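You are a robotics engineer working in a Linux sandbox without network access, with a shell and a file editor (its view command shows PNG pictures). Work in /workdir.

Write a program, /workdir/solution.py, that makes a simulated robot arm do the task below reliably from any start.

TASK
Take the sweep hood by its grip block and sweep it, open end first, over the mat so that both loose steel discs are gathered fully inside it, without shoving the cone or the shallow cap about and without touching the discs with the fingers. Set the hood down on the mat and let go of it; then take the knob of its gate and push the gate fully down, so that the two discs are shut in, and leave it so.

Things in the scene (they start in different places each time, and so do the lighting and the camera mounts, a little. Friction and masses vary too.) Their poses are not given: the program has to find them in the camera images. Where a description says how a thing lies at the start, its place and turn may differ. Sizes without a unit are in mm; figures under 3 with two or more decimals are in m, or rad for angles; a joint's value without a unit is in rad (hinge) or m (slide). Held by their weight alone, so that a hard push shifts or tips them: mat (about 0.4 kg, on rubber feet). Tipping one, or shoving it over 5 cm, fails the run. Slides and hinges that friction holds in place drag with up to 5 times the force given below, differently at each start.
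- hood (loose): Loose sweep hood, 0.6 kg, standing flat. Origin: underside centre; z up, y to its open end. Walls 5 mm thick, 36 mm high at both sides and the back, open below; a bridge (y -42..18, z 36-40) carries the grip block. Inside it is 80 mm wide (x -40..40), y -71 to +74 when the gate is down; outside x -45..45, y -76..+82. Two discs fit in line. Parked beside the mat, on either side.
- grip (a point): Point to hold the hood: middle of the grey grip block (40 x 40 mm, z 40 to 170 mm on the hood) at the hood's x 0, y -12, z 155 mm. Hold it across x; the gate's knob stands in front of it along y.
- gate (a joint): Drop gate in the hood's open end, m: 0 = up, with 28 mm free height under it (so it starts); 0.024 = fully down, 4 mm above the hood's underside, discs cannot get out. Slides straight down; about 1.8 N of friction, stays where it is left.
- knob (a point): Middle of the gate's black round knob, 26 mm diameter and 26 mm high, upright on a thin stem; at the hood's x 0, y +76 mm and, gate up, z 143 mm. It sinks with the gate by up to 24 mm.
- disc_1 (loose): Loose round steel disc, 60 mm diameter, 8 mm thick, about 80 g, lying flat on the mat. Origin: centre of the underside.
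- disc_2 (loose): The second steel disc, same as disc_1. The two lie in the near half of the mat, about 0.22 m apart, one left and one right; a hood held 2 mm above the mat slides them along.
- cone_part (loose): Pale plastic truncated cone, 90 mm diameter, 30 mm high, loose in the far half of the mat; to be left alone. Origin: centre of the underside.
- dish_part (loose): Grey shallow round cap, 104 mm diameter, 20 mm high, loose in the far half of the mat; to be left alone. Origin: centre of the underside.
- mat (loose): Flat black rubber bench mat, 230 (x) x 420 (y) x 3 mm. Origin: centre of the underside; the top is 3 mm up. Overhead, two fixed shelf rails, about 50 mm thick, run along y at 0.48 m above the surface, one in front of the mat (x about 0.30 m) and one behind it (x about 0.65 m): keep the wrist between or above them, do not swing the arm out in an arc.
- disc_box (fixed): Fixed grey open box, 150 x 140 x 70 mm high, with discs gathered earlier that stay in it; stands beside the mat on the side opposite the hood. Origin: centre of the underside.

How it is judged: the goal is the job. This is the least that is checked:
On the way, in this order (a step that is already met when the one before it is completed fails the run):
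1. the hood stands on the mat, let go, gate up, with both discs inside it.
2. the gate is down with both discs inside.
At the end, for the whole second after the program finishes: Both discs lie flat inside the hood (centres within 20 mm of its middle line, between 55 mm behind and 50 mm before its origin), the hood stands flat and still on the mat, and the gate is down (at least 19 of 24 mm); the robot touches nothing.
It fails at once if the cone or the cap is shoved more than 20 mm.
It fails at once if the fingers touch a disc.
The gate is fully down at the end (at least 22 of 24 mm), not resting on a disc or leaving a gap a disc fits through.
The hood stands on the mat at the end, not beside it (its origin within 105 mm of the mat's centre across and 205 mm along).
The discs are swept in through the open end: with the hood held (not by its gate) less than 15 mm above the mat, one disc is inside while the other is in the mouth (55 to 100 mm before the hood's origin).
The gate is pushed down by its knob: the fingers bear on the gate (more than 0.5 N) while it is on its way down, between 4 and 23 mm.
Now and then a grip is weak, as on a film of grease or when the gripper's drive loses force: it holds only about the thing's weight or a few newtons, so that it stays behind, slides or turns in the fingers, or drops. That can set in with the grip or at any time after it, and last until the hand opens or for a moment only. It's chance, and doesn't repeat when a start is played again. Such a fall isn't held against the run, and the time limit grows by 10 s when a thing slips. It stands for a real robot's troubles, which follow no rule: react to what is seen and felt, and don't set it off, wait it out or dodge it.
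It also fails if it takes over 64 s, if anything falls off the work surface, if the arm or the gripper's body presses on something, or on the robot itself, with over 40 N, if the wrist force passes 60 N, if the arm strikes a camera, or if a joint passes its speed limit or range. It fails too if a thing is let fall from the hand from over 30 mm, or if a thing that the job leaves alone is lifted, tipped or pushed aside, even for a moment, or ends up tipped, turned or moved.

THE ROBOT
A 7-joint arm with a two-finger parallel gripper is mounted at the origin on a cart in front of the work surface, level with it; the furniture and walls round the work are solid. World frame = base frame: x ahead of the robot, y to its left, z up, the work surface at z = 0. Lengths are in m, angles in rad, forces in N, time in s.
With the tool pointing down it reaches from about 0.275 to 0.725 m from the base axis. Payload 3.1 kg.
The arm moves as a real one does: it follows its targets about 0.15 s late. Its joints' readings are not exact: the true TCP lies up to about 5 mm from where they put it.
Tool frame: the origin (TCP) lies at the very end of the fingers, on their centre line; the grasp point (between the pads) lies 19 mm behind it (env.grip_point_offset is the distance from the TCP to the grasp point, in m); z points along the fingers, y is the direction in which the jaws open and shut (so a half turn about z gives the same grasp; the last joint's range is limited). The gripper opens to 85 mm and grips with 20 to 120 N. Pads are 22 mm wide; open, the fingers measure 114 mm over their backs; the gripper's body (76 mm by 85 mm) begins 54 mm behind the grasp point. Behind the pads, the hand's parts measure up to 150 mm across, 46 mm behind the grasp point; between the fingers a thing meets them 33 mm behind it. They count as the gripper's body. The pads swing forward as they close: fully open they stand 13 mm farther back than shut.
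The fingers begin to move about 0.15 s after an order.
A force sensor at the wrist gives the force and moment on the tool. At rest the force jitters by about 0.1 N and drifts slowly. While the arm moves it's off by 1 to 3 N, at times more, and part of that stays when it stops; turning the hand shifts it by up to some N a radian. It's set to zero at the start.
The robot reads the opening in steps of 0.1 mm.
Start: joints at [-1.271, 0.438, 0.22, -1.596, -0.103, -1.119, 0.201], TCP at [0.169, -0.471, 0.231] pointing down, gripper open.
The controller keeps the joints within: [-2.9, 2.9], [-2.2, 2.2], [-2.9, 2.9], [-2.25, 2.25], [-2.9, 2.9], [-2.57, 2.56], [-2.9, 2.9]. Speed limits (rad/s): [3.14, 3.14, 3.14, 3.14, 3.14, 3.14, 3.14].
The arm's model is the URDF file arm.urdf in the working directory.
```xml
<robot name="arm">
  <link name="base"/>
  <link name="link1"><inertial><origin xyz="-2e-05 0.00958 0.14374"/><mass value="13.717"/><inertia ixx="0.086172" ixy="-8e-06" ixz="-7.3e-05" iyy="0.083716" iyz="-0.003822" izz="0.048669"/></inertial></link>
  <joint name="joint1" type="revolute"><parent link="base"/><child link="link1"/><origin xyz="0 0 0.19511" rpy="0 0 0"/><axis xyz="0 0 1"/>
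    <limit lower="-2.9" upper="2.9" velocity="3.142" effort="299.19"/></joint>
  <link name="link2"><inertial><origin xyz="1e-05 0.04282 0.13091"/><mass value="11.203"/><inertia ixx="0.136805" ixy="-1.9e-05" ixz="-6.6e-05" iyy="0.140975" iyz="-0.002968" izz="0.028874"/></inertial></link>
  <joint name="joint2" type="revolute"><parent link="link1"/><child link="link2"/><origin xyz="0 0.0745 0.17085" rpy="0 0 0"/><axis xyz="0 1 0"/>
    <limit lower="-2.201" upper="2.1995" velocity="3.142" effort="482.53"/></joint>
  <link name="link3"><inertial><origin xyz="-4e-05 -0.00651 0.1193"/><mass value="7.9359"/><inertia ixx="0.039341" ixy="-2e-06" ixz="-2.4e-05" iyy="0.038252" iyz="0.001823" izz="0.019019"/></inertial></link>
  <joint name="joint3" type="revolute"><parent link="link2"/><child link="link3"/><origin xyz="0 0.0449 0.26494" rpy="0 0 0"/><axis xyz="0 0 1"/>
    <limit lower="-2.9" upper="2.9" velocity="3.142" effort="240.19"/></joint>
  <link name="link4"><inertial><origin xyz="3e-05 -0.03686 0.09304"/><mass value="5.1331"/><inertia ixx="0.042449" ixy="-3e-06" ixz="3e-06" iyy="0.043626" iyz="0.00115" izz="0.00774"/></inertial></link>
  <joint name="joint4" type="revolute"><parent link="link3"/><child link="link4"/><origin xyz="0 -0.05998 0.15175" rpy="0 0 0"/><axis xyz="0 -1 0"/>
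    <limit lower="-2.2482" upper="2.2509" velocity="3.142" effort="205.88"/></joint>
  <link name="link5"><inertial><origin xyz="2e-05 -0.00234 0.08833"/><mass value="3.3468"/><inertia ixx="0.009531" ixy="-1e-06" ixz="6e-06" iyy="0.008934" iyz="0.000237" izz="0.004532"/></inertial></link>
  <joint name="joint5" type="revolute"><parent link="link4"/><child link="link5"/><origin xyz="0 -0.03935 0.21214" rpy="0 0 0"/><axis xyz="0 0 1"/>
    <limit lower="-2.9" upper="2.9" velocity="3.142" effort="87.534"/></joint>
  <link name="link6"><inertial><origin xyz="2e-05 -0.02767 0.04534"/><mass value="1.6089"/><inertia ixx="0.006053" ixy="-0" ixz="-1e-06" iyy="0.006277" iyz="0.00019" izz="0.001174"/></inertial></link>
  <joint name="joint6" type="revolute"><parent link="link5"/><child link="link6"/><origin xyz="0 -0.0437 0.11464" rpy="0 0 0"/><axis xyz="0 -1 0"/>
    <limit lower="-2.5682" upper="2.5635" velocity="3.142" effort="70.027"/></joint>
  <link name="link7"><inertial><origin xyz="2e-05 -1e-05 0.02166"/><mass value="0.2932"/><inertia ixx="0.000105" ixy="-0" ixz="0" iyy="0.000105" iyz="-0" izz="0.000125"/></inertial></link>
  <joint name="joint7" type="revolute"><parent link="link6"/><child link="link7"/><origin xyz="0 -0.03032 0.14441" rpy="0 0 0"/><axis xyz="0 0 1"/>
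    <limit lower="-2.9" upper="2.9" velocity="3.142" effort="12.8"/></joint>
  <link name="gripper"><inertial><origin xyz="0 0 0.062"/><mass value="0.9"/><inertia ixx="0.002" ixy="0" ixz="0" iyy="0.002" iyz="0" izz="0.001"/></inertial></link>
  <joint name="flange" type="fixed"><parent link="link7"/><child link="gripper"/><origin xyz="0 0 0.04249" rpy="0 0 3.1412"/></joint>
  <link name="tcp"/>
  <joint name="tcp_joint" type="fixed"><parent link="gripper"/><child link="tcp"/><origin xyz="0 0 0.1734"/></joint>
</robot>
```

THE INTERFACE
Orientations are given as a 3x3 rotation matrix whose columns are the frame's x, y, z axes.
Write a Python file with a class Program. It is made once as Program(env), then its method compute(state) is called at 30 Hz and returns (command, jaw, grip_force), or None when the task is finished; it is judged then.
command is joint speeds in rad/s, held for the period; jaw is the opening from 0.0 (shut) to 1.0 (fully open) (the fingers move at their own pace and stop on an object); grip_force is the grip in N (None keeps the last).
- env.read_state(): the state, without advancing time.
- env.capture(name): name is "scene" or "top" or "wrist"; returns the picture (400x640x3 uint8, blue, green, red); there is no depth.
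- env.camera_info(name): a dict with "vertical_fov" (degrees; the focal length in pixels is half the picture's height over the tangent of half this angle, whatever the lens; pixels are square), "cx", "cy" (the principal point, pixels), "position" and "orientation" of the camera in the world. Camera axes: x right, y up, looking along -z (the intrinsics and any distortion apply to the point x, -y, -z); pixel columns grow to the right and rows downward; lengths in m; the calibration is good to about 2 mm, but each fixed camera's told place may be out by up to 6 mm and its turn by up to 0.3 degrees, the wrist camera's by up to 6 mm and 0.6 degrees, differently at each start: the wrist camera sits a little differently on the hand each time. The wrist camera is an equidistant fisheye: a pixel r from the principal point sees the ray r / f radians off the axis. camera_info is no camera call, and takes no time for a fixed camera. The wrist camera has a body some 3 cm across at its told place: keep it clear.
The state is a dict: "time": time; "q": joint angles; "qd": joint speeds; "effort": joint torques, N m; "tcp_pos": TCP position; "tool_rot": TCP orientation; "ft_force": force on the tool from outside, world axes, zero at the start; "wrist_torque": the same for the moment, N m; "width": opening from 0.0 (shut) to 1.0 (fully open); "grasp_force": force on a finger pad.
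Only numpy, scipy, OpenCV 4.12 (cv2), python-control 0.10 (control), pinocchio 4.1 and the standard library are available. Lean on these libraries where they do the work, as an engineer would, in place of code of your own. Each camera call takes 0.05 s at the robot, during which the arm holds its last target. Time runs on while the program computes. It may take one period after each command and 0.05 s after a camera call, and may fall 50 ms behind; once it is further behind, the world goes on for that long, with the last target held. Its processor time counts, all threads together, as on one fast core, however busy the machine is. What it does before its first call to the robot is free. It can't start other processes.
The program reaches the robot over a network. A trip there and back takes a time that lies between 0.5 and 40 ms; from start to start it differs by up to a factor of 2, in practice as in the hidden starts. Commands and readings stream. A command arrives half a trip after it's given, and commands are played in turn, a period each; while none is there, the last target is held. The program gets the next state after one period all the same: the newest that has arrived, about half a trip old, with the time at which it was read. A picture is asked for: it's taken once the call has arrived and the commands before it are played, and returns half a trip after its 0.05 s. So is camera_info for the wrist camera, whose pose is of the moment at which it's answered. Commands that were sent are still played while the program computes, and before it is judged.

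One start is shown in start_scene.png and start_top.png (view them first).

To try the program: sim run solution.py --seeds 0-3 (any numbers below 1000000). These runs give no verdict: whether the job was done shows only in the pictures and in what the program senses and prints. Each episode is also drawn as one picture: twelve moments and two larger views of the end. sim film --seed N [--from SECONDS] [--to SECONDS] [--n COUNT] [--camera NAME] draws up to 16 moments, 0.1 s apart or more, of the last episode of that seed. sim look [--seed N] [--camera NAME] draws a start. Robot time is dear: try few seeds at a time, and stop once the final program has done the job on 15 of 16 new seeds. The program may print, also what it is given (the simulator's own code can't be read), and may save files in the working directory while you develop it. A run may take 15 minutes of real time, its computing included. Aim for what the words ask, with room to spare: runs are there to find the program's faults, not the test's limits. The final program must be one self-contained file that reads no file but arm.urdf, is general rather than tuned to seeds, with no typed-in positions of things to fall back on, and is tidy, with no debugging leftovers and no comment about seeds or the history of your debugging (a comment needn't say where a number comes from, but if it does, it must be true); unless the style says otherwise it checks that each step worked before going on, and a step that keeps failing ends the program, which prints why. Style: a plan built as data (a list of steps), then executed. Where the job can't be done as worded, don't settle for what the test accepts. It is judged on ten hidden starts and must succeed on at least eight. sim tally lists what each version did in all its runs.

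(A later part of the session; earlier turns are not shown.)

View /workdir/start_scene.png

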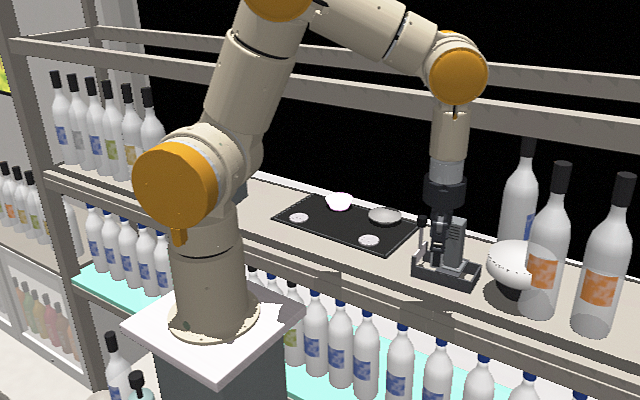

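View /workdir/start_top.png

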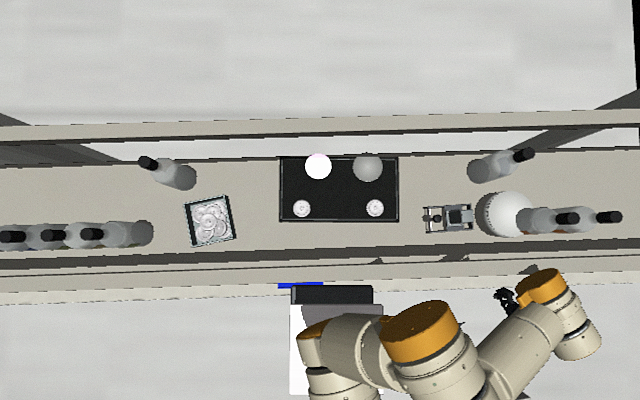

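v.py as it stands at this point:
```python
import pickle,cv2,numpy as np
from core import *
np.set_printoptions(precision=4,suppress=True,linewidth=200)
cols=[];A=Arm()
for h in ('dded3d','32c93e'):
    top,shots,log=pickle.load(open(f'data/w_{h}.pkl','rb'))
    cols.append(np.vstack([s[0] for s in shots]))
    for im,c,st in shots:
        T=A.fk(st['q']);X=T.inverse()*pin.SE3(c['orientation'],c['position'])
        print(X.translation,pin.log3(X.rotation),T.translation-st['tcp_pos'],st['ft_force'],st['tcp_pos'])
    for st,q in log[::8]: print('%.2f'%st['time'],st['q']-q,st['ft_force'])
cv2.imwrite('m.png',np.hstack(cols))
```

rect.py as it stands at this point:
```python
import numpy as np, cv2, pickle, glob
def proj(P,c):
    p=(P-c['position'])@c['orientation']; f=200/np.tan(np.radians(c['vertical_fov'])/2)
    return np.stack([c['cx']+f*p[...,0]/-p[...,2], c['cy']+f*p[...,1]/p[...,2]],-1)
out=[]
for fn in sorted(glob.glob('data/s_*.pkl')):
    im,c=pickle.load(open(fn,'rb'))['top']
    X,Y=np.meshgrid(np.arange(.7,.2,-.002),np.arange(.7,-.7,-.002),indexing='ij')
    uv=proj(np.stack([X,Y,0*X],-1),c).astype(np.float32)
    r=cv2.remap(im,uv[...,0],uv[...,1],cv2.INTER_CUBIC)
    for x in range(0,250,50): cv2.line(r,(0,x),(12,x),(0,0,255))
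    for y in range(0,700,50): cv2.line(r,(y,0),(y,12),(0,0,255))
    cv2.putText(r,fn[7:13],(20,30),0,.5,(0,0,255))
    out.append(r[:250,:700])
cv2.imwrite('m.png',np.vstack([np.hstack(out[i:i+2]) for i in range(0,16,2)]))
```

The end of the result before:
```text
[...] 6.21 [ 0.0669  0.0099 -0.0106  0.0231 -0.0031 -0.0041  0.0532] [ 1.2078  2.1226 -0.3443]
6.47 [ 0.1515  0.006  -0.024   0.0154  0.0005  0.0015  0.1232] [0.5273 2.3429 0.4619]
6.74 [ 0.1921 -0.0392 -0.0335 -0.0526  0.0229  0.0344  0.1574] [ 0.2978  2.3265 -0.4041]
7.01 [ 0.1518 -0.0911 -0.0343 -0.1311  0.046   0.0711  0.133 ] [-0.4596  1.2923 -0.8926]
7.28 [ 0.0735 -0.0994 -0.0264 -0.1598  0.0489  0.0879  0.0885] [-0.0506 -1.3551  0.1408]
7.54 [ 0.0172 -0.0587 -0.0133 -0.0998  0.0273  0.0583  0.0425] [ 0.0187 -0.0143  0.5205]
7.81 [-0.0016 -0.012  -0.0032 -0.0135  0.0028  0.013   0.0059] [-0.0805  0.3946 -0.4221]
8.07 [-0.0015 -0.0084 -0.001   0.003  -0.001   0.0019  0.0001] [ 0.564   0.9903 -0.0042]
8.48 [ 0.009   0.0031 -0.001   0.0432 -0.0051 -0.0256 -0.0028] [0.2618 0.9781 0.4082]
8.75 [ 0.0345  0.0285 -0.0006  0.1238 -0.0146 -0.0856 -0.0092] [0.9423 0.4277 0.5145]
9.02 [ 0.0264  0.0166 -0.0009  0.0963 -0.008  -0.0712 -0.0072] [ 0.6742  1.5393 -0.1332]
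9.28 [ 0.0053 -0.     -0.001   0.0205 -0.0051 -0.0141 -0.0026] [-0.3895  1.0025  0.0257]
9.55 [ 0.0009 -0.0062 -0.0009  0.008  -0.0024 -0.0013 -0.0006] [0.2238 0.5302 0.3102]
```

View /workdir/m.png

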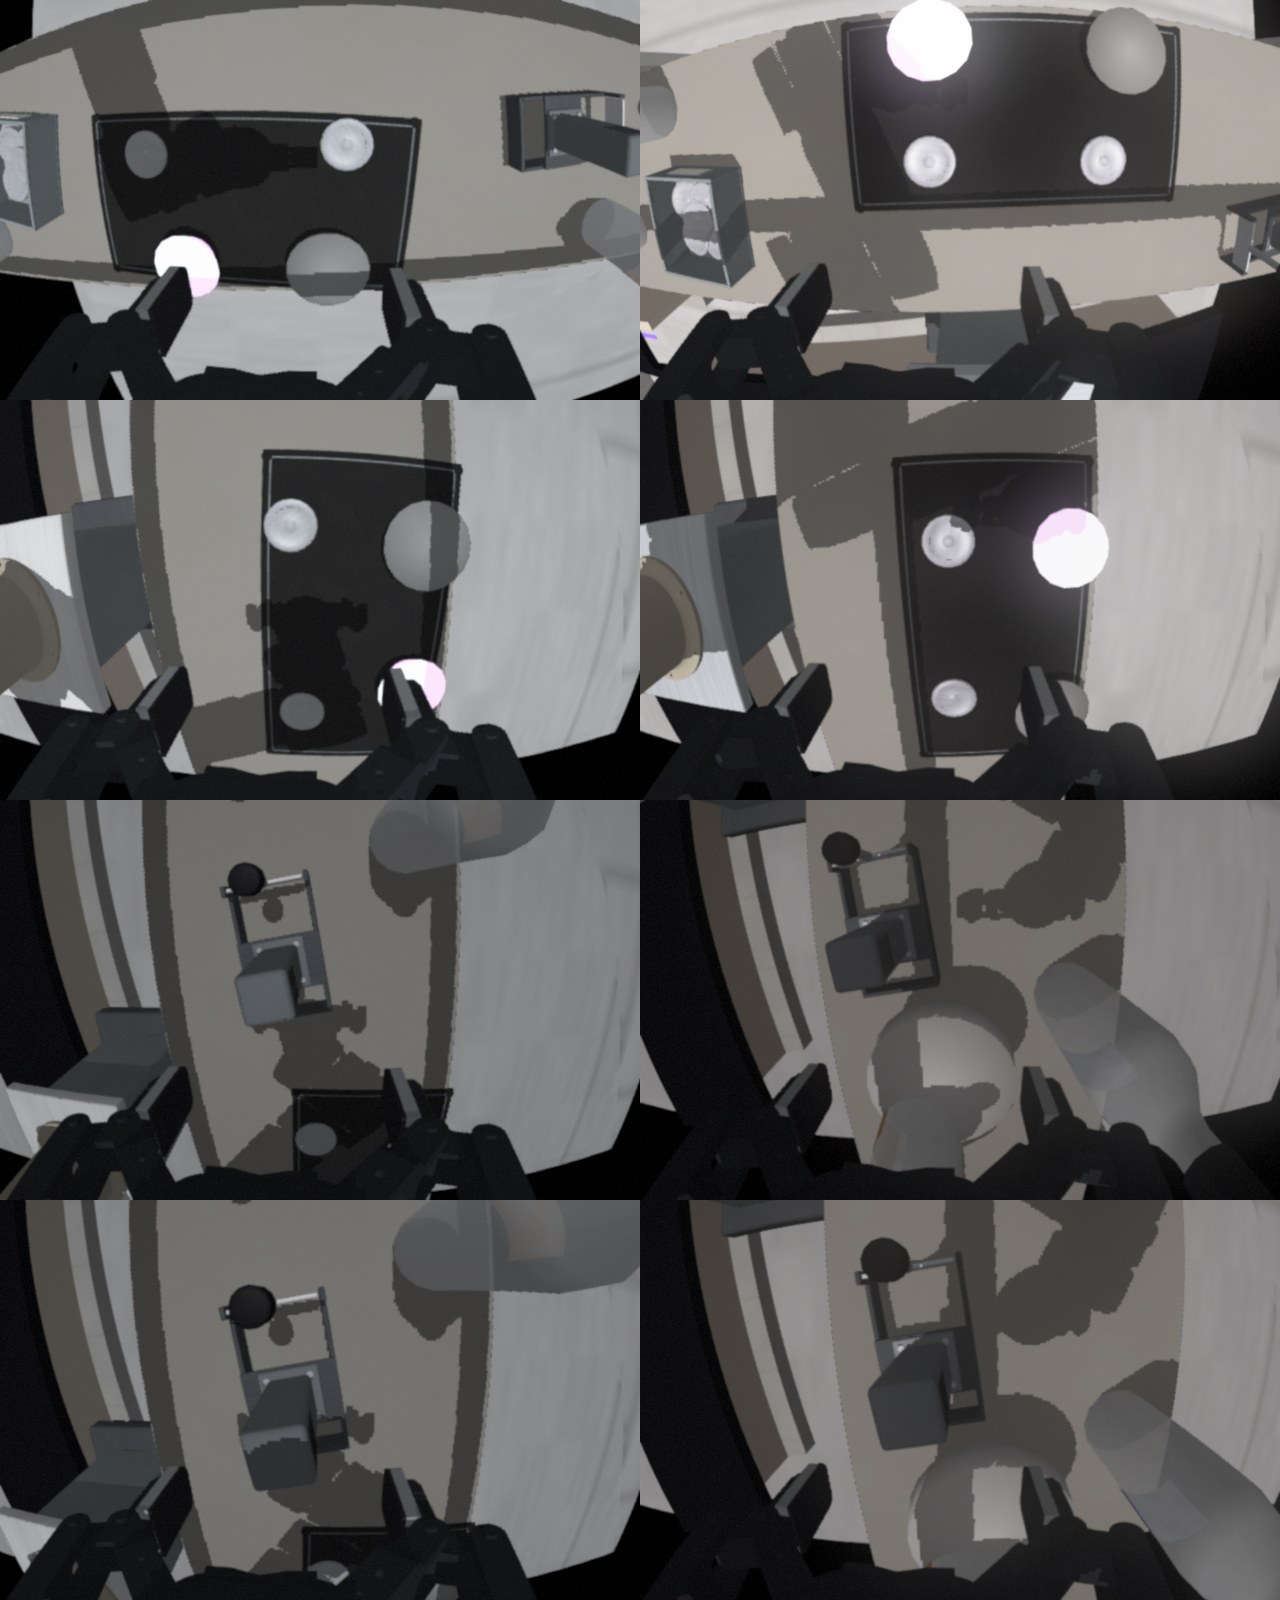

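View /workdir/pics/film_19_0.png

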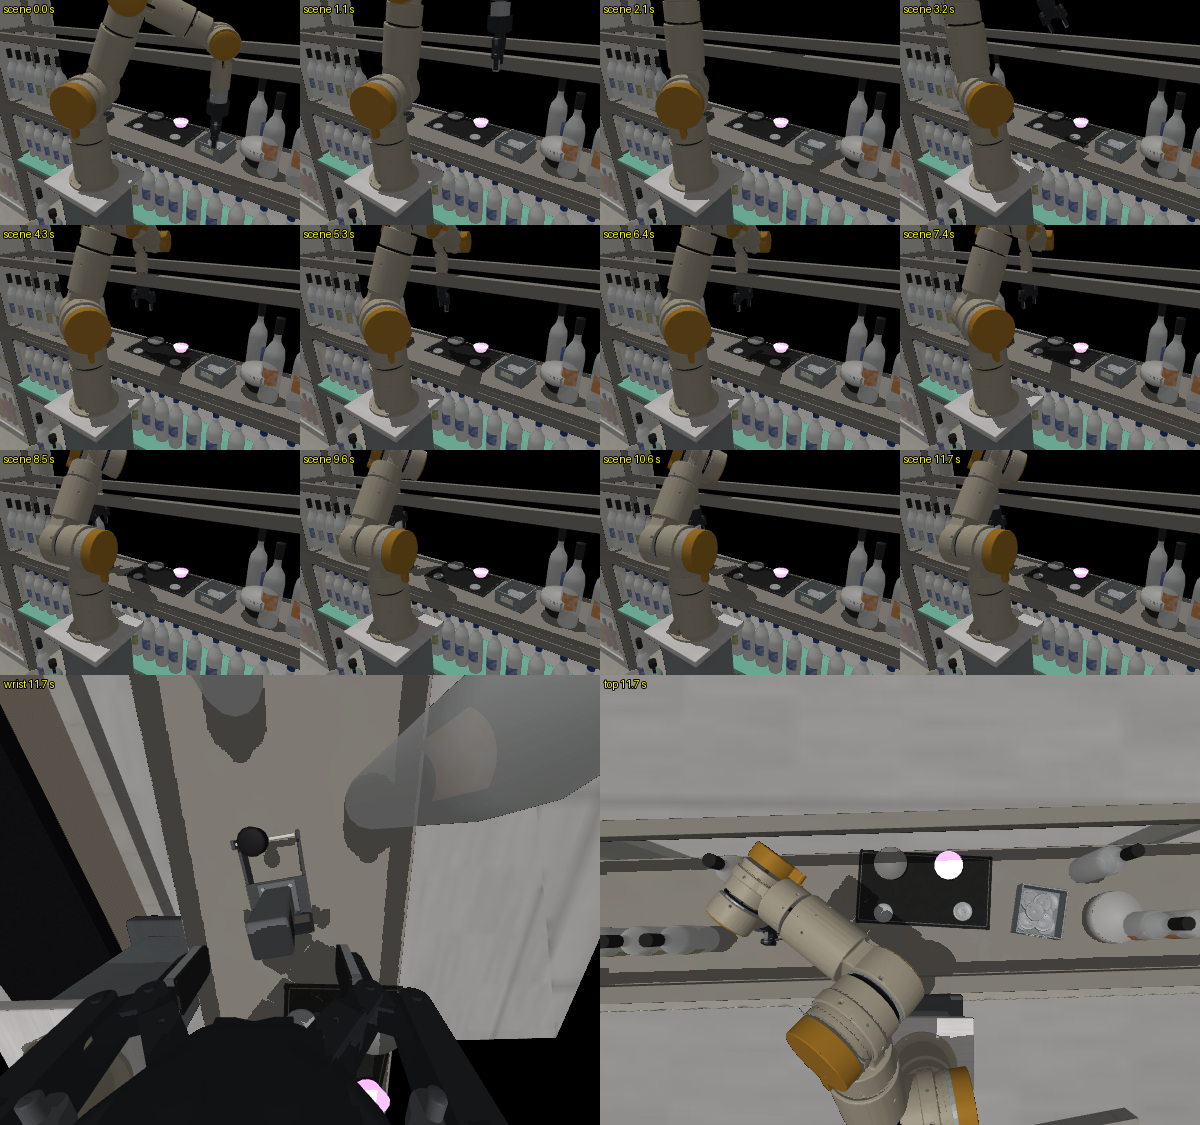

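```bash
cd /workdir; cat > v.py <<'E'
import pickle,cv2,numpy as np
o=[]
for h,i,x,y in (('dded3d',3,190,70),('32c93e',3,180,30),('dded3d',0,440,20)):
    top,shots,log=pickle.load(open(f'data/w_{h}.pkl','rb'))
    a=shots[i][0][y:y+240,x:x+200].astype(float)
    o.append(cv2.resize((255*(a/140).clip(0,1)**.8).astype(np.uint8),None,fx=3.3,fy=3.3,interpolation=cv2.INTER_CUBIC))
cv2.imwrite('m.png',np.hstack(o))
E
python3 v.py
```

View /workdir/m.png

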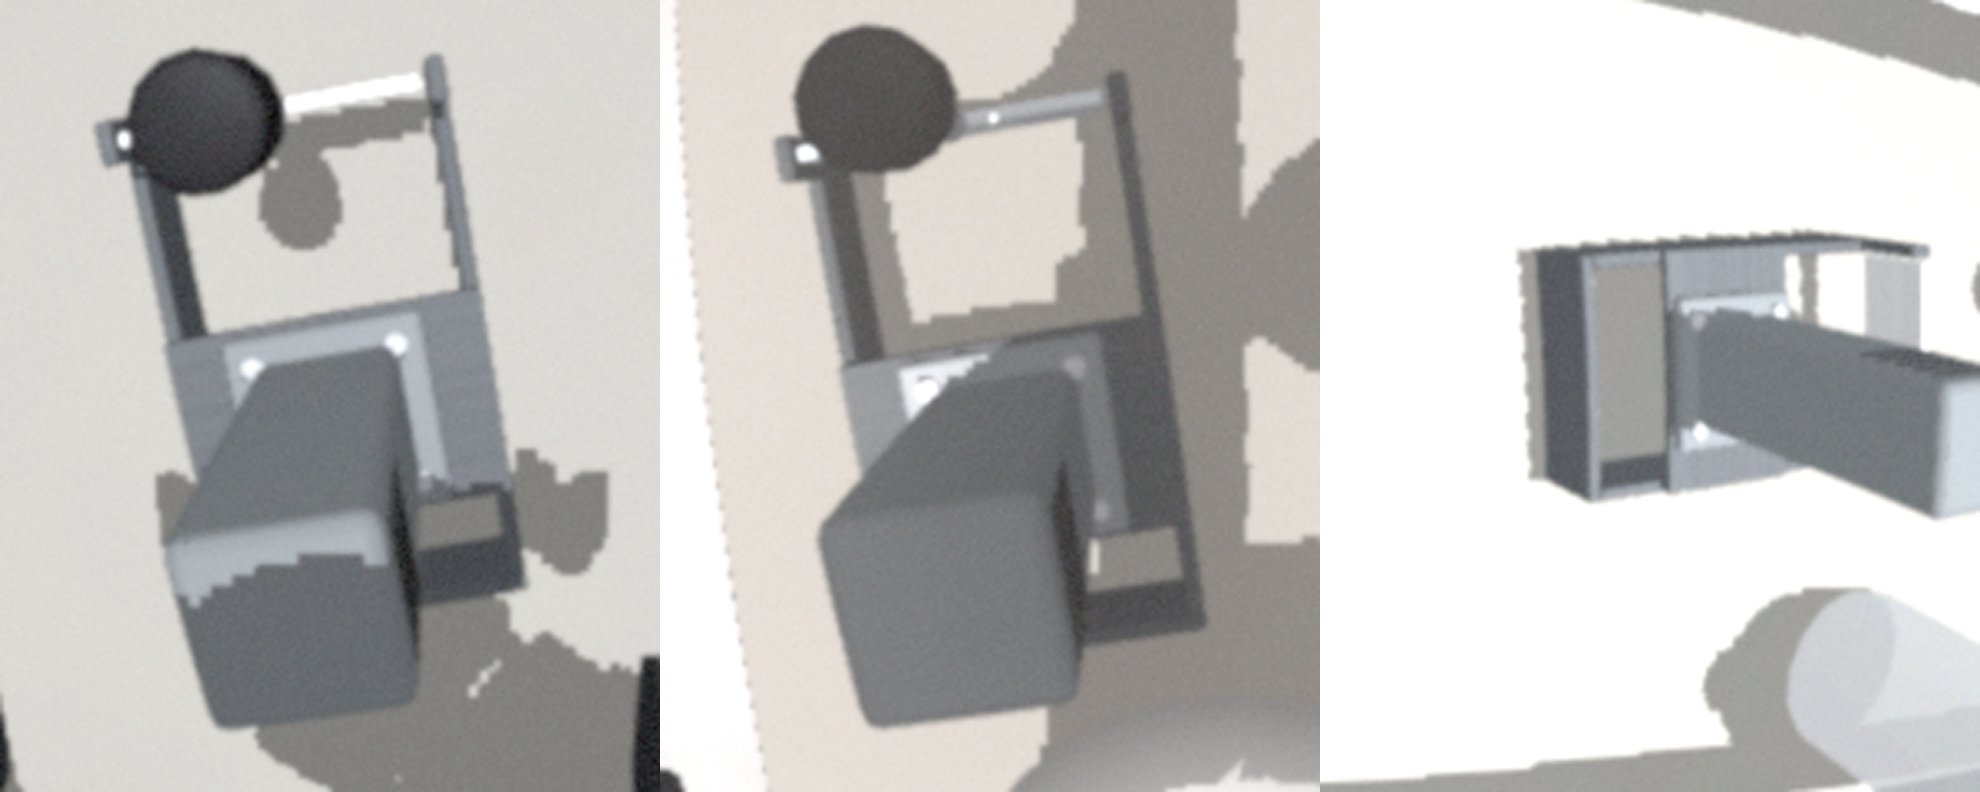

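```bash
cd /workdir; cat > vision.py <<'E'


# ---------------------------------------------------------------- shapes

MAT_HALF, MAT_TOP = np.array([0.115, 0.210]), 0.003
DISC_RADIUS, DISC_HEIGHT = 0.030, 0.008
HOOD_HALF_WIDTH, HOOD_BACK, HOOD_FRONT, HOOD_INNER_BACK = 0.045, -0.076, 0.082, -0.071
KNOB, KNOB_RADIUS = np.array([0.0, 0.076, 0.143]), 0.013
GATE_TRAVEL = 0.024
HOOD_BOXES = np.array([
    [(-45, -76, 0), (-40, 82, 36)], [(40, -76, 0), (45, 82, 36)], [(-45, -76, 0), (45, -71, 36)],
    [(-45, -42, 36), (45, 18, 40)], [(-19, -31, 40), (19, 7, 169)], [(-46, 72, 28), (46, 82, 64)]]) / 1000
HAND_BOXES = np.array([[(-22, -80, -130), (26, 80, -42)]]) / 1000


def hidden(eye, points, boxes):
    """Which points lie behind one of the axis-aligned boxes, seen from `eye`."""
    rays = (points - eye)[:, None, :]
    rays = np.where(np.abs(rays) < 1e-9, 1e-9, rays)
    t0, t1 = (boxes[:, 0] + 3e-4 - eye) / rays, (boxes[:, 1] - 3e-4 - eye) / rays
    enter, leave = np.minimum(t0, t1).max(axis=2), np.maximum(t0, t1).min(axis=2)
    return ((enter < leave) & (enter < 1) & (leave > 0)).any(axis=1)


# An outline has a row per edge point: position, tangent, and polarity (+1 brighter inside,
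# -1 darker inside, 0 either). Closed outlines run anticlockwise as seen from the camera.

def line(a, b, spacing, polarity=0):
    a, b = np.array(a, float), np.array(b, float)
    length = np.linalg.norm(b - a)
    n = max(int(length / spacing), 2)
    s = (np.arange(n)[:, None] + 0.5) / n
    return np.hstack([a + s * (b - a), np.tile([*(b - a) / length, polarity], (n, 1))])


def circle(centre, radius, polarity, axis=UP, n=36):
    u = np.cross(axis, (0, 1, 0))
    u /= np.linalg.norm(u)
    v = np.cross(axis, u)
    t = np.linspace(0, 2 * np.pi, n, endpoint=False)[:, None]
    return np.hstack([centre + radius * (np.cos(t) * u + np.sin(t) * v), np.cos(t) * v - np.sin(t) * u,
                      np.full((n, 1), polarity)])


def mat_outline(eye):
    corners = [(*MAT_HALF * s, MAT_TOP) for s in ((1, -1), (1, 1), (-1, 1), (-1, -1))]
    return np.vstack([line(corners[i - 1], corners[i], 0.012, -1) for i in range(4)])


def disc_outline(eye):
    rim = circle(UP * DISC_HEIGHT, DISC_RADIUS, 1)
    rim[(rim[:, :2] * (eye - rim[:, :3])[:, :2]).sum(axis=1) > 0, 2] = 0
    return rim


def hood_edges():
    edges = []
    for s in (-1, 1):
        for x, back in ((45 * s, -76), (40 * s, -71)):
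            edges += [((x, back, 36), (x, -42, 36)), ((x, 18, 36), (x, 68, 36)), ((x, back, 0), (x, 70, 0)),
                      ((0, back, 36), (x, back, 36)), ((0, back, 0), (x, back, 0))]
        edges += [((45 * s, -42, 40), (45 * s, 18, 40)), ((-45, 30 * s - 12, 40), (45, 30 * s - 12, 40)),
                  ((19.3 * s, -28, 169.3), (19.3 * s, 4, 169.3)),
                  ((-16, 19.3 * s - 12, 169.3), (16, 19.3 * s - 12, 169.3))]
        edges += [((19.2 * s, y, 60), (19.2 * s, y, 165)) for y in (-31.2, 7.2)]
    return np.vstack([line(np.array(a) / 1000, np.array(b) / 1000, 0.011 if a[2] != b[2] else 0.005)
                      for a, b in edges])


HOOD_EDGES = hood_edges()


def knob_outline(eye):
    axis = (eye - KNOB) / np.linalg.norm(eye - KNOB)
    return circle(KNOB, KNOB_RADIUS, -1, axis)


def hood_outline(eye):
    boxes = np.vstack([HOOD_BOXES, [[KNOB - 0.011, KNOB + 0.011]]])
    return np.vstack([HOOD_EDGES[~hidden(eye, HOOD_EDGES[:, :3], boxes)], knob_outline(eye)])


# ---------------------------------------------------------------- vision


class View:
    """A picture with its camera. `tool` is the tool's pose for wrist pictures, else None."""

    def __init__(self, image, info, camera, tool=None, opening=0.0):
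        self.grey = cv2.GaussianBlur(image.astype(np.float32).mean(axis=2), (0, 0), 0.7)
        self.focal = image.shape[0] / 2 / np.tan(np.radians(info["vertical_fov"]) / 2)
        self.centre = np.array([info["cx"], info["cy"]])
        self.camera, self.tool = camera, tool
        pads = [[(-.014, y - .014, -.06), (.014, y + .014, -.002)] for y in (-opening / 2 - .011, opening / 2 + .011)]
        self.hand = np.vstack([HAND_BOXES, pads])

    def project(self, points, camera=None):
        camera = self.camera if camera is None else camera
        p = (points - camera.translation) @ camera.rotation * (1, -1, -1)
        if self.tool is None:
            return self.centre + self.focal * p[..., :2] / p[..., 2:]
        r = np.hypot(p[..., :1], p[..., 1:2]) + 1e-12
        return self.centre + self.focal * np.arctan2(r, p[..., 2:]) / r * p[..., :2]

    def inward(self, points, tangents):
        """Pixels of edge points and the edges' inward normals in the picture."""
        uv = self.project(points)
        t = self.project(points + 1e-3 * tangents) - uv
        return uv, t[..., ::-1] * (1, -1) / (np.hypot(t[..., :1], t[..., 1:]) + 1e-9)

    def visible(self, shape, T):
        """The part of a shape's outline that shows, with the shape at T."""
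        outline = shape(T.actInv(self.camera.translation))
        points = apply(T, outline[:, :3])
        uv = self.project(points)
        keep = ((uv > 5) & (uv < np.array(self.grey.shape[::-1]) - 6)).all(axis=1)
        if self.tool is not None:
            keep &= ~hidden(self.tool.actInv(self.camera.translation), apply(self.tool.inverse(), points), self.hand)
        return outline[keep]

    def scores(self, outline, poses, blur):
        """Edge support (0 to 1) for an outline at each of the poses."""
        if len(outline) < 6:
            return np.zeros(len(poses))
        log = cv2.GaussianBlur(np.log(self.grey + 15), (0, 0), blur)
        gradient = np.dstack(np.gradient(log)[::-1]) * np.hypot(blur, 1)
        H = np.array([T.homogeneous for T in poses])
        turns = H[:, :3, :3].transpose(0, 2, 1)
        uv, normal = self.inward(outline[:, :3] @ turns + H[:, None, :3, 3], outline[:, 3:6] @ turns)
        g = cv2.remap(gradient.astype(np.float32), uv.astype(np.float32), None, cv2.INTER_LINEAR)
        across = (g * normal).sum(axis=2)
        along = np.abs(g[..., 0] * normal[..., 1] - g[..., 1] * normal[..., 0])
        strength = np.maximum(np.where(outline[:, 6] == 0, np.abs(across), across * outline[:, 6]) - along, 0)
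        return (strength / (strength + 0.06)).mean(axis=1)

    def match(self, outline, T, reach):
        """Edges within `reach` pixels of an outline: (which points have one, their pixels, their normals)."""
        uv, normal = self.inward(apply(T, outline[:, :3]), outline[:, 3:6] @ T.rotation.T)
        steps = np.arange(-reach - 1, reach + 1.01, 0.5)
        probes = uv[:, None] + steps[:, None] * normal[:, None]
        profile = map_coordinates(self.grey, [probes[..., 1], probes[..., 0]], order=1, mode="nearest")
        slope = profile[:, 2:] - profile[:, :-2]
        slope = np.where(outline[:, 6:] == 0, np.abs(slope), slope * outline[:, 6:])
        before, at, after = slope[:, :-2], slope[:, 1:-1], slope[:, 2:]
        steps = steps[2:-2]
        peak = (at >= before) & (at > after) & (at > 1.2 + 0.01 * profile[:, 2:-2])
        merit = peak * np.sqrt(np.abs(at)) * np.exp(-(steps / reach) ** 2)
        pick = np.arange(len(uv)), merit.argmax(axis=1)
        bend = np.minimum(before[pick] - 2 * at[pick] + after[pick], -1e-6)
        offset = steps[pick[1]] + 0.25 * (before[pick] - after[pick]) / bend
        found = merit[pick] > 0
        return found, (uv + offset[:, None] * normal)[found], normal[found]

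    def support(self, shape, T):
        """The share of a shape's visible outline that has an edge close by."""
        outline = self.visible(shape, T)
        return self.match(outline, T, 1.5)[0].mean() if len(outline) >= 6 else 0.0


def grid(T, shift, step, turn=0.0, turn_step=1.0):
    """Poses round T: shifted along its x and y, and turned about its z."""
    xs, ys = (np.arange(-half, half + 1e-9, step) for half in np.broadcast_to(shift, 2))
    return [T * flat(x, y, a) for x in xs for y in ys for a in np.arange(-turn, turn + 1e-9, turn_step)]


def search(view, shape, poses, blur):
    """(score, pose) of the best of some neighbouring poses."""
    scores = view.scores(view.visible(shape, poses[len(poses) // 2]), poses, blur)
    return scores.max(), poses[scores.argmax()]


# How far a fit may move a thing along and about its own axes (standard deviations).
ON_PLANE = np.array([.02, .02, 0, 0, 0, .2])
ROUND = np.array([.02, .02, 0, 0, 0, 0])
RESTING = np.array([.02, .02, .003, .01, .01, .2])
IN_JAWS = np.array([.002, .01, .01, .05, .005, .005])
MOUNT_ERROR = np.array([.003, .003, .003, .005, .005, .005])


def fit(views, things, camera_error=np.zeros(6), reaches=(4, 2.5, 1.5)):
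    """Fit the poses of things, given as (shape, pose, freedom), to the edges in the views.

    Returns the poses and the correction to the camera's mount, which is zero unless `camera_error` frees it.
    """
    spread = np.array([freedom for _, _, freedom in things] + [camera_error])
    free = spread > 0
    told = [view.camera for view in views]

    def unpack(x):
        d = np.zeros(spread.shape)
        d[free] = x * spread[free]
        return [T * pose(e[:3], e[3:]) for (_, T, _), e in zip(things, d)], pose(d[-1, :3], d[-1, 3:])

    def residuals(x, matches):
        poses, mount = unpack(x)
        return np.concatenate([((views[v].project(apply(poses[i], points), told[v] * mount) - uv) * normal).sum(axis=1)
                               for v, i, points, uv, normal in matches] + [0.7 * x])

    x = np.zeros(free.sum())
    for reach in reaches:
        poses, mount = unpack(x)
        matches = []
        for v, view in enumerate(views):
            view.camera = told[v] * mount
            for i, (shape, _, _) in enumerate(things):
                outline = view.visible(shape, poses[i])
                if len(outline):
                    found, uv, normal = view.match(outline, poses[i], reach)
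                    matches.append((v, i, outline[found, :3], uv, normal))
        x = least_squares(residuals, x, args=(matches,), loss="cauchy", f_scale=reach / 3, max_nfev=8).x
    poses, mount = unpack(x)
    for view, camera in zip(views, told):
        view.camera = camera * mount
    return poses, mount


def find_mat(view):
    """The mat in the overhead picture, anywhere between the rails."""
    poses = grid(flat(np.mean(RAIL_X), 0, 0), (0.14, 0.25), 0.01, 0.16, 0.04)
    outline = mat_outline(None)[::2]
    best = poses[view.scores(outline, poses, 2.0).argmax()]
    mat = fit([view], [(mat_outline, best, ON_PLANE)])[0][0]
    if view.support(mat_outline, mat) < 0.5:
        raise StepFailed("the mat is not in sight")
    return mat


def find_rounds(view, mat, radius, height, count, avoid=()):
    """The `count` best bright circles of a size on the mat, each as (score, pose)."""
    poses = [T for T in grid(raised(mat, MAT_TOP), MAT_HALF - 0.02, 0.004)]
    scores = view.scores(circle(UP * height, radius, 1, n=24), poses, 1.0)
    places = np.array([T.translation for T in poses])
    found = []
    for _ in range(count):
        for T in [*avoid, *(T for _, T in found)]:
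            scores[np.linalg.norm(places - T.translation, axis=1) < 0.058] = 0
        found.append((scores.max(), poses[scores.argmax()]))
    return found


def find_hood(view, mat):
    """The hood in the overhead picture: try every heading round each dark spot that may be its knob."""
    x, y = np.meshgrid(np.arange(RAIL_X[0], RAIL_X[1], 0.003), np.arange(-0.6, 0.6, 0.003), indexing="ij")
    spots = np.dstack([x, y, np.full_like(x, KNOB[2])])
    log = np.log(cv2.remap(view.grey, view.project(spots).astype(np.float32), None, cv2.INTER_LINEAR) + 15)
    dark = cv2.GaussianBlur(log, (0, 0), 6) - cv2.GaussianBlur(log, (0, 0), 2.5)
    dark[(np.abs(apply(mat.inverse(), spots)[..., :2]) < MAT_HALF - 0.01).all(axis=2)] = 0
    dark[dark < cv2.dilate(dark, np.ones((7, 7)))] = 0
    trials = []
    for spot in spots.reshape(-1, 3)[np.argsort(-dark, axis=None)[:10]]:
        for heading in np.arange(0, 2 * np.pi, np.pi / 2):
            poses = [flat(*spot[:2], heading + a) * pose(-KNOB * (1, 1, 0)) for a in np.linspace(-.78, .78, 41)]
            trials.append(search(view, hood_outline, poses, 0.7))
    trials.sort(key=lambda trial: -trial[0])
    trials = [search(view, hood_outline, grid(T, 0.004, 0.002, 0.06, 0.03), 0.5) for _, T in trials[:5]]
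    return max(trials, key=lambda trial: trial[0]) + ([round(t[0],3) for t in trials],)
E
cat > t2.py <<'E'
exec(open('core.py').read()+open('vision.py').read())
import pickle,glob,time
def draw(im,view,shape,T,S,off=(0,0),col=(0,0,255)):
    for u in view.project(apply(T,view.visible(shape,T)[:,:3])): cv2.circle(im,tuple(np.round((u-off+.5)*S-.5).astype(int)),1,col,-1)
if __name__=='__main__':
  o=[]
  for fn in sorted(glob.glob('data/s_*.pkl')):
    im,c=pickle.load(open(fn,'rb'))['top'];t=time.time()
    v=View(im,c,pin.SE3(c['orientation'],c['position']))
    mat=find_mat(v);t1=time.time()
    ds=find_rounds(v,mat,.03,.008,3);t2=time.time()
    cone=find_rounds(v,mat,.045,.03,1,[d[1] for d in ds[:2]]);cap=find_rounds(v,mat,.052,.015,1,[d[1] for d in ds[:2]+cone])
    t3=time.time();s,H,al=find_hood(v,mat)
    print(fn[7:13],'%.2f %.2f %.2f'%(t1-t,t2-t1,time.time()-t3),'%.2f'%v.support(mat_outline,mat),np.round([d[0] for d in ds+cone+cap],2),np.array(al),H.translation.round(3),round(yaw_of(H),2),mat.translation.round(3),round(yaw_of(mat),2))
    b=cv2.resize(im[130:260,170:500],None,fx=2.5,fy=2.5,interpolation=cv2.INTER_CUBIC)
    for sh,T in [(mat_outline,mat),(hood_outline,H)]+[(disc_outline,d[1]) for d in ds[:2]]+[(lambda e:circle(UP*.03,.045,1),cone[0][1]),(lambda e:circle(UP*.015,.052,1),cap[0][1])]:draw(b,v,sh,T,2.5,(170,130))
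    o.append(b)
  cv2.imwrite('m.png',np.vstack([np.hstack(o[i:i+2]) for i in range(0,16,2)]))
E
OMP_NUM_THREADS=1 python3 t2.py
```

View /workdir/m.png

```text
2a25c0 0.25 0.05 0.22 0.89 [0.9  0.89 0.53 0.85 0.58] [0.325 0.332 0.304 0.283 0.279] [ 0.381 -0.286  0.   ] 3.06 [0.546 0.01  0.   ] -0.04
32c93e 0.22 0.05 0.21 0.89 [0.92 0.92 0.45 0.82 0.66] [0.66  0.342 0.289 0.317 0.308] [ 0.401 -0.407  0.   ] 0.16 [0.546 0.003 0.   ] 0.04
361052 0.17 0.05 0.17 0.89 [0.92 0.91 0.41 0.82 0.6 ] [0.673 0.363 0.34  0.35  0.325] [0.414 0.397 0.   ] -0.23 [0.543 0.002 0.   ] -0.05
3831a3 0.15 0.04 0.18 0.93 [0.91 0.91 0.41 0.82 0.74] [0.654 0.367 0.33  0.296 0.322] [0.444 0.348 0.   ] -0.23 [ 0.556 -0.011  0.   ] 0.02
4fa947 0.17 0.05 0.15 0.95 [0.92 0.9  0.42 0.86 0.71] [0.692 0.314 0.353 0.32  0.274] [ 0.54  -0.318  0.   ] -0.08 [0.556 0.008 0.   ] 0.03
749adf 0.20 0.04 0.17 0.85 [0.91 0.91 0.46 0.89 0.65] [0.706 0.377 0.363 0.357 0.313] [0.446 0.443 0.   ] 0.22 [0.55  0.009 0.   ] -0.02
943dfa 0.16 0.04 0.16 0.89 [0.91 0.9  0.42 0.82 0.62] [0.628 0.398 0.358 0.328 0.319] [0.44  0.406 0.   ] -0.06 [0.541 0.017 0.   ] 0.04
9ed4c4 0.16 0.04 0.18 0.79 [0.92 0.91 0.51 0.82 0.63] [0.698 0.406 0.306 0.357 0.333] [0.436 0.434 0.   ] -0.27 [0.55  0.013 0.   ] -0.07
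a0654f 0.16 0.04 0.15 0.92 [0.92 0.91 0.47 0.82 0.66] [0.654 0.343 0.344 0.325 0.339] [ 0.396 -0.302  0.   ] -0.31 [0.547 0.007 0.   ] -0.02
a5a0ff 0.15 0.04 0.20 0.94 [0.92 0.91 0.54 0.82 0.58] [0.582 0.356 0.373 0.317 0.319] [0.514 0.383 0.   ] -0.31 [ 0.549 -0.002  0.   ] -0.04
abadf0 0.21 0.05 0.22 0.89 [0.91 0.91 0.41 0.81 0.61] [0.643 0.294 0.307 0.277 0.283] [ 0.402 -0.357  0.   ] 0.27 [ 0.555 -0.002  0.   ] 0.03
b199a7 0.17 0.05 0.22 0.90 [0.89 0.89 0.4  0.83 0.58] [0.61  0.358 0.348 0.295 0.334] [ 0.519 -0.364  0.   ] -0.12 [ 0.547 -0.006  0.   ] -0.01
bb6eee 0.21 0.04 0.19 0.89 [0.92 0.91 0.43 0.84 0.66] [0.663 0.33  0.318 0.261 0.282] [ 0.394 -0.343  0.   ] -0.24 [ 0.534 -0.001  0.   ] -0.05
d61710 0.18 0.05 0.20 0.89 [0.89 0.89 0.39 0.8  0.59] [0.612 0.297 0.308 0.313 0.284] [0.529 0.379 0.   ] -0.35 [0.553 0.009 0.   ] -0.02
dded3d 0.19 0.04 0.22 0.92 [0.91 0.89 0.55 0.88 0.61] [0.624 0.325 0.275 0.268 0.29 ] [0.441 0.4   0.   ] 0.15 [ 0.55  -0.004  0.   ] -0.05
f66568 0.18 0.05 0.22 0.89 [0.9  0.9  0.4  0.84 0.59] [0.619 0.34  0.324 0.319 0.266] [0.438 0.345 0.   ] 0.22 [ 0.549 -0.002  0.   ] -0.04
```

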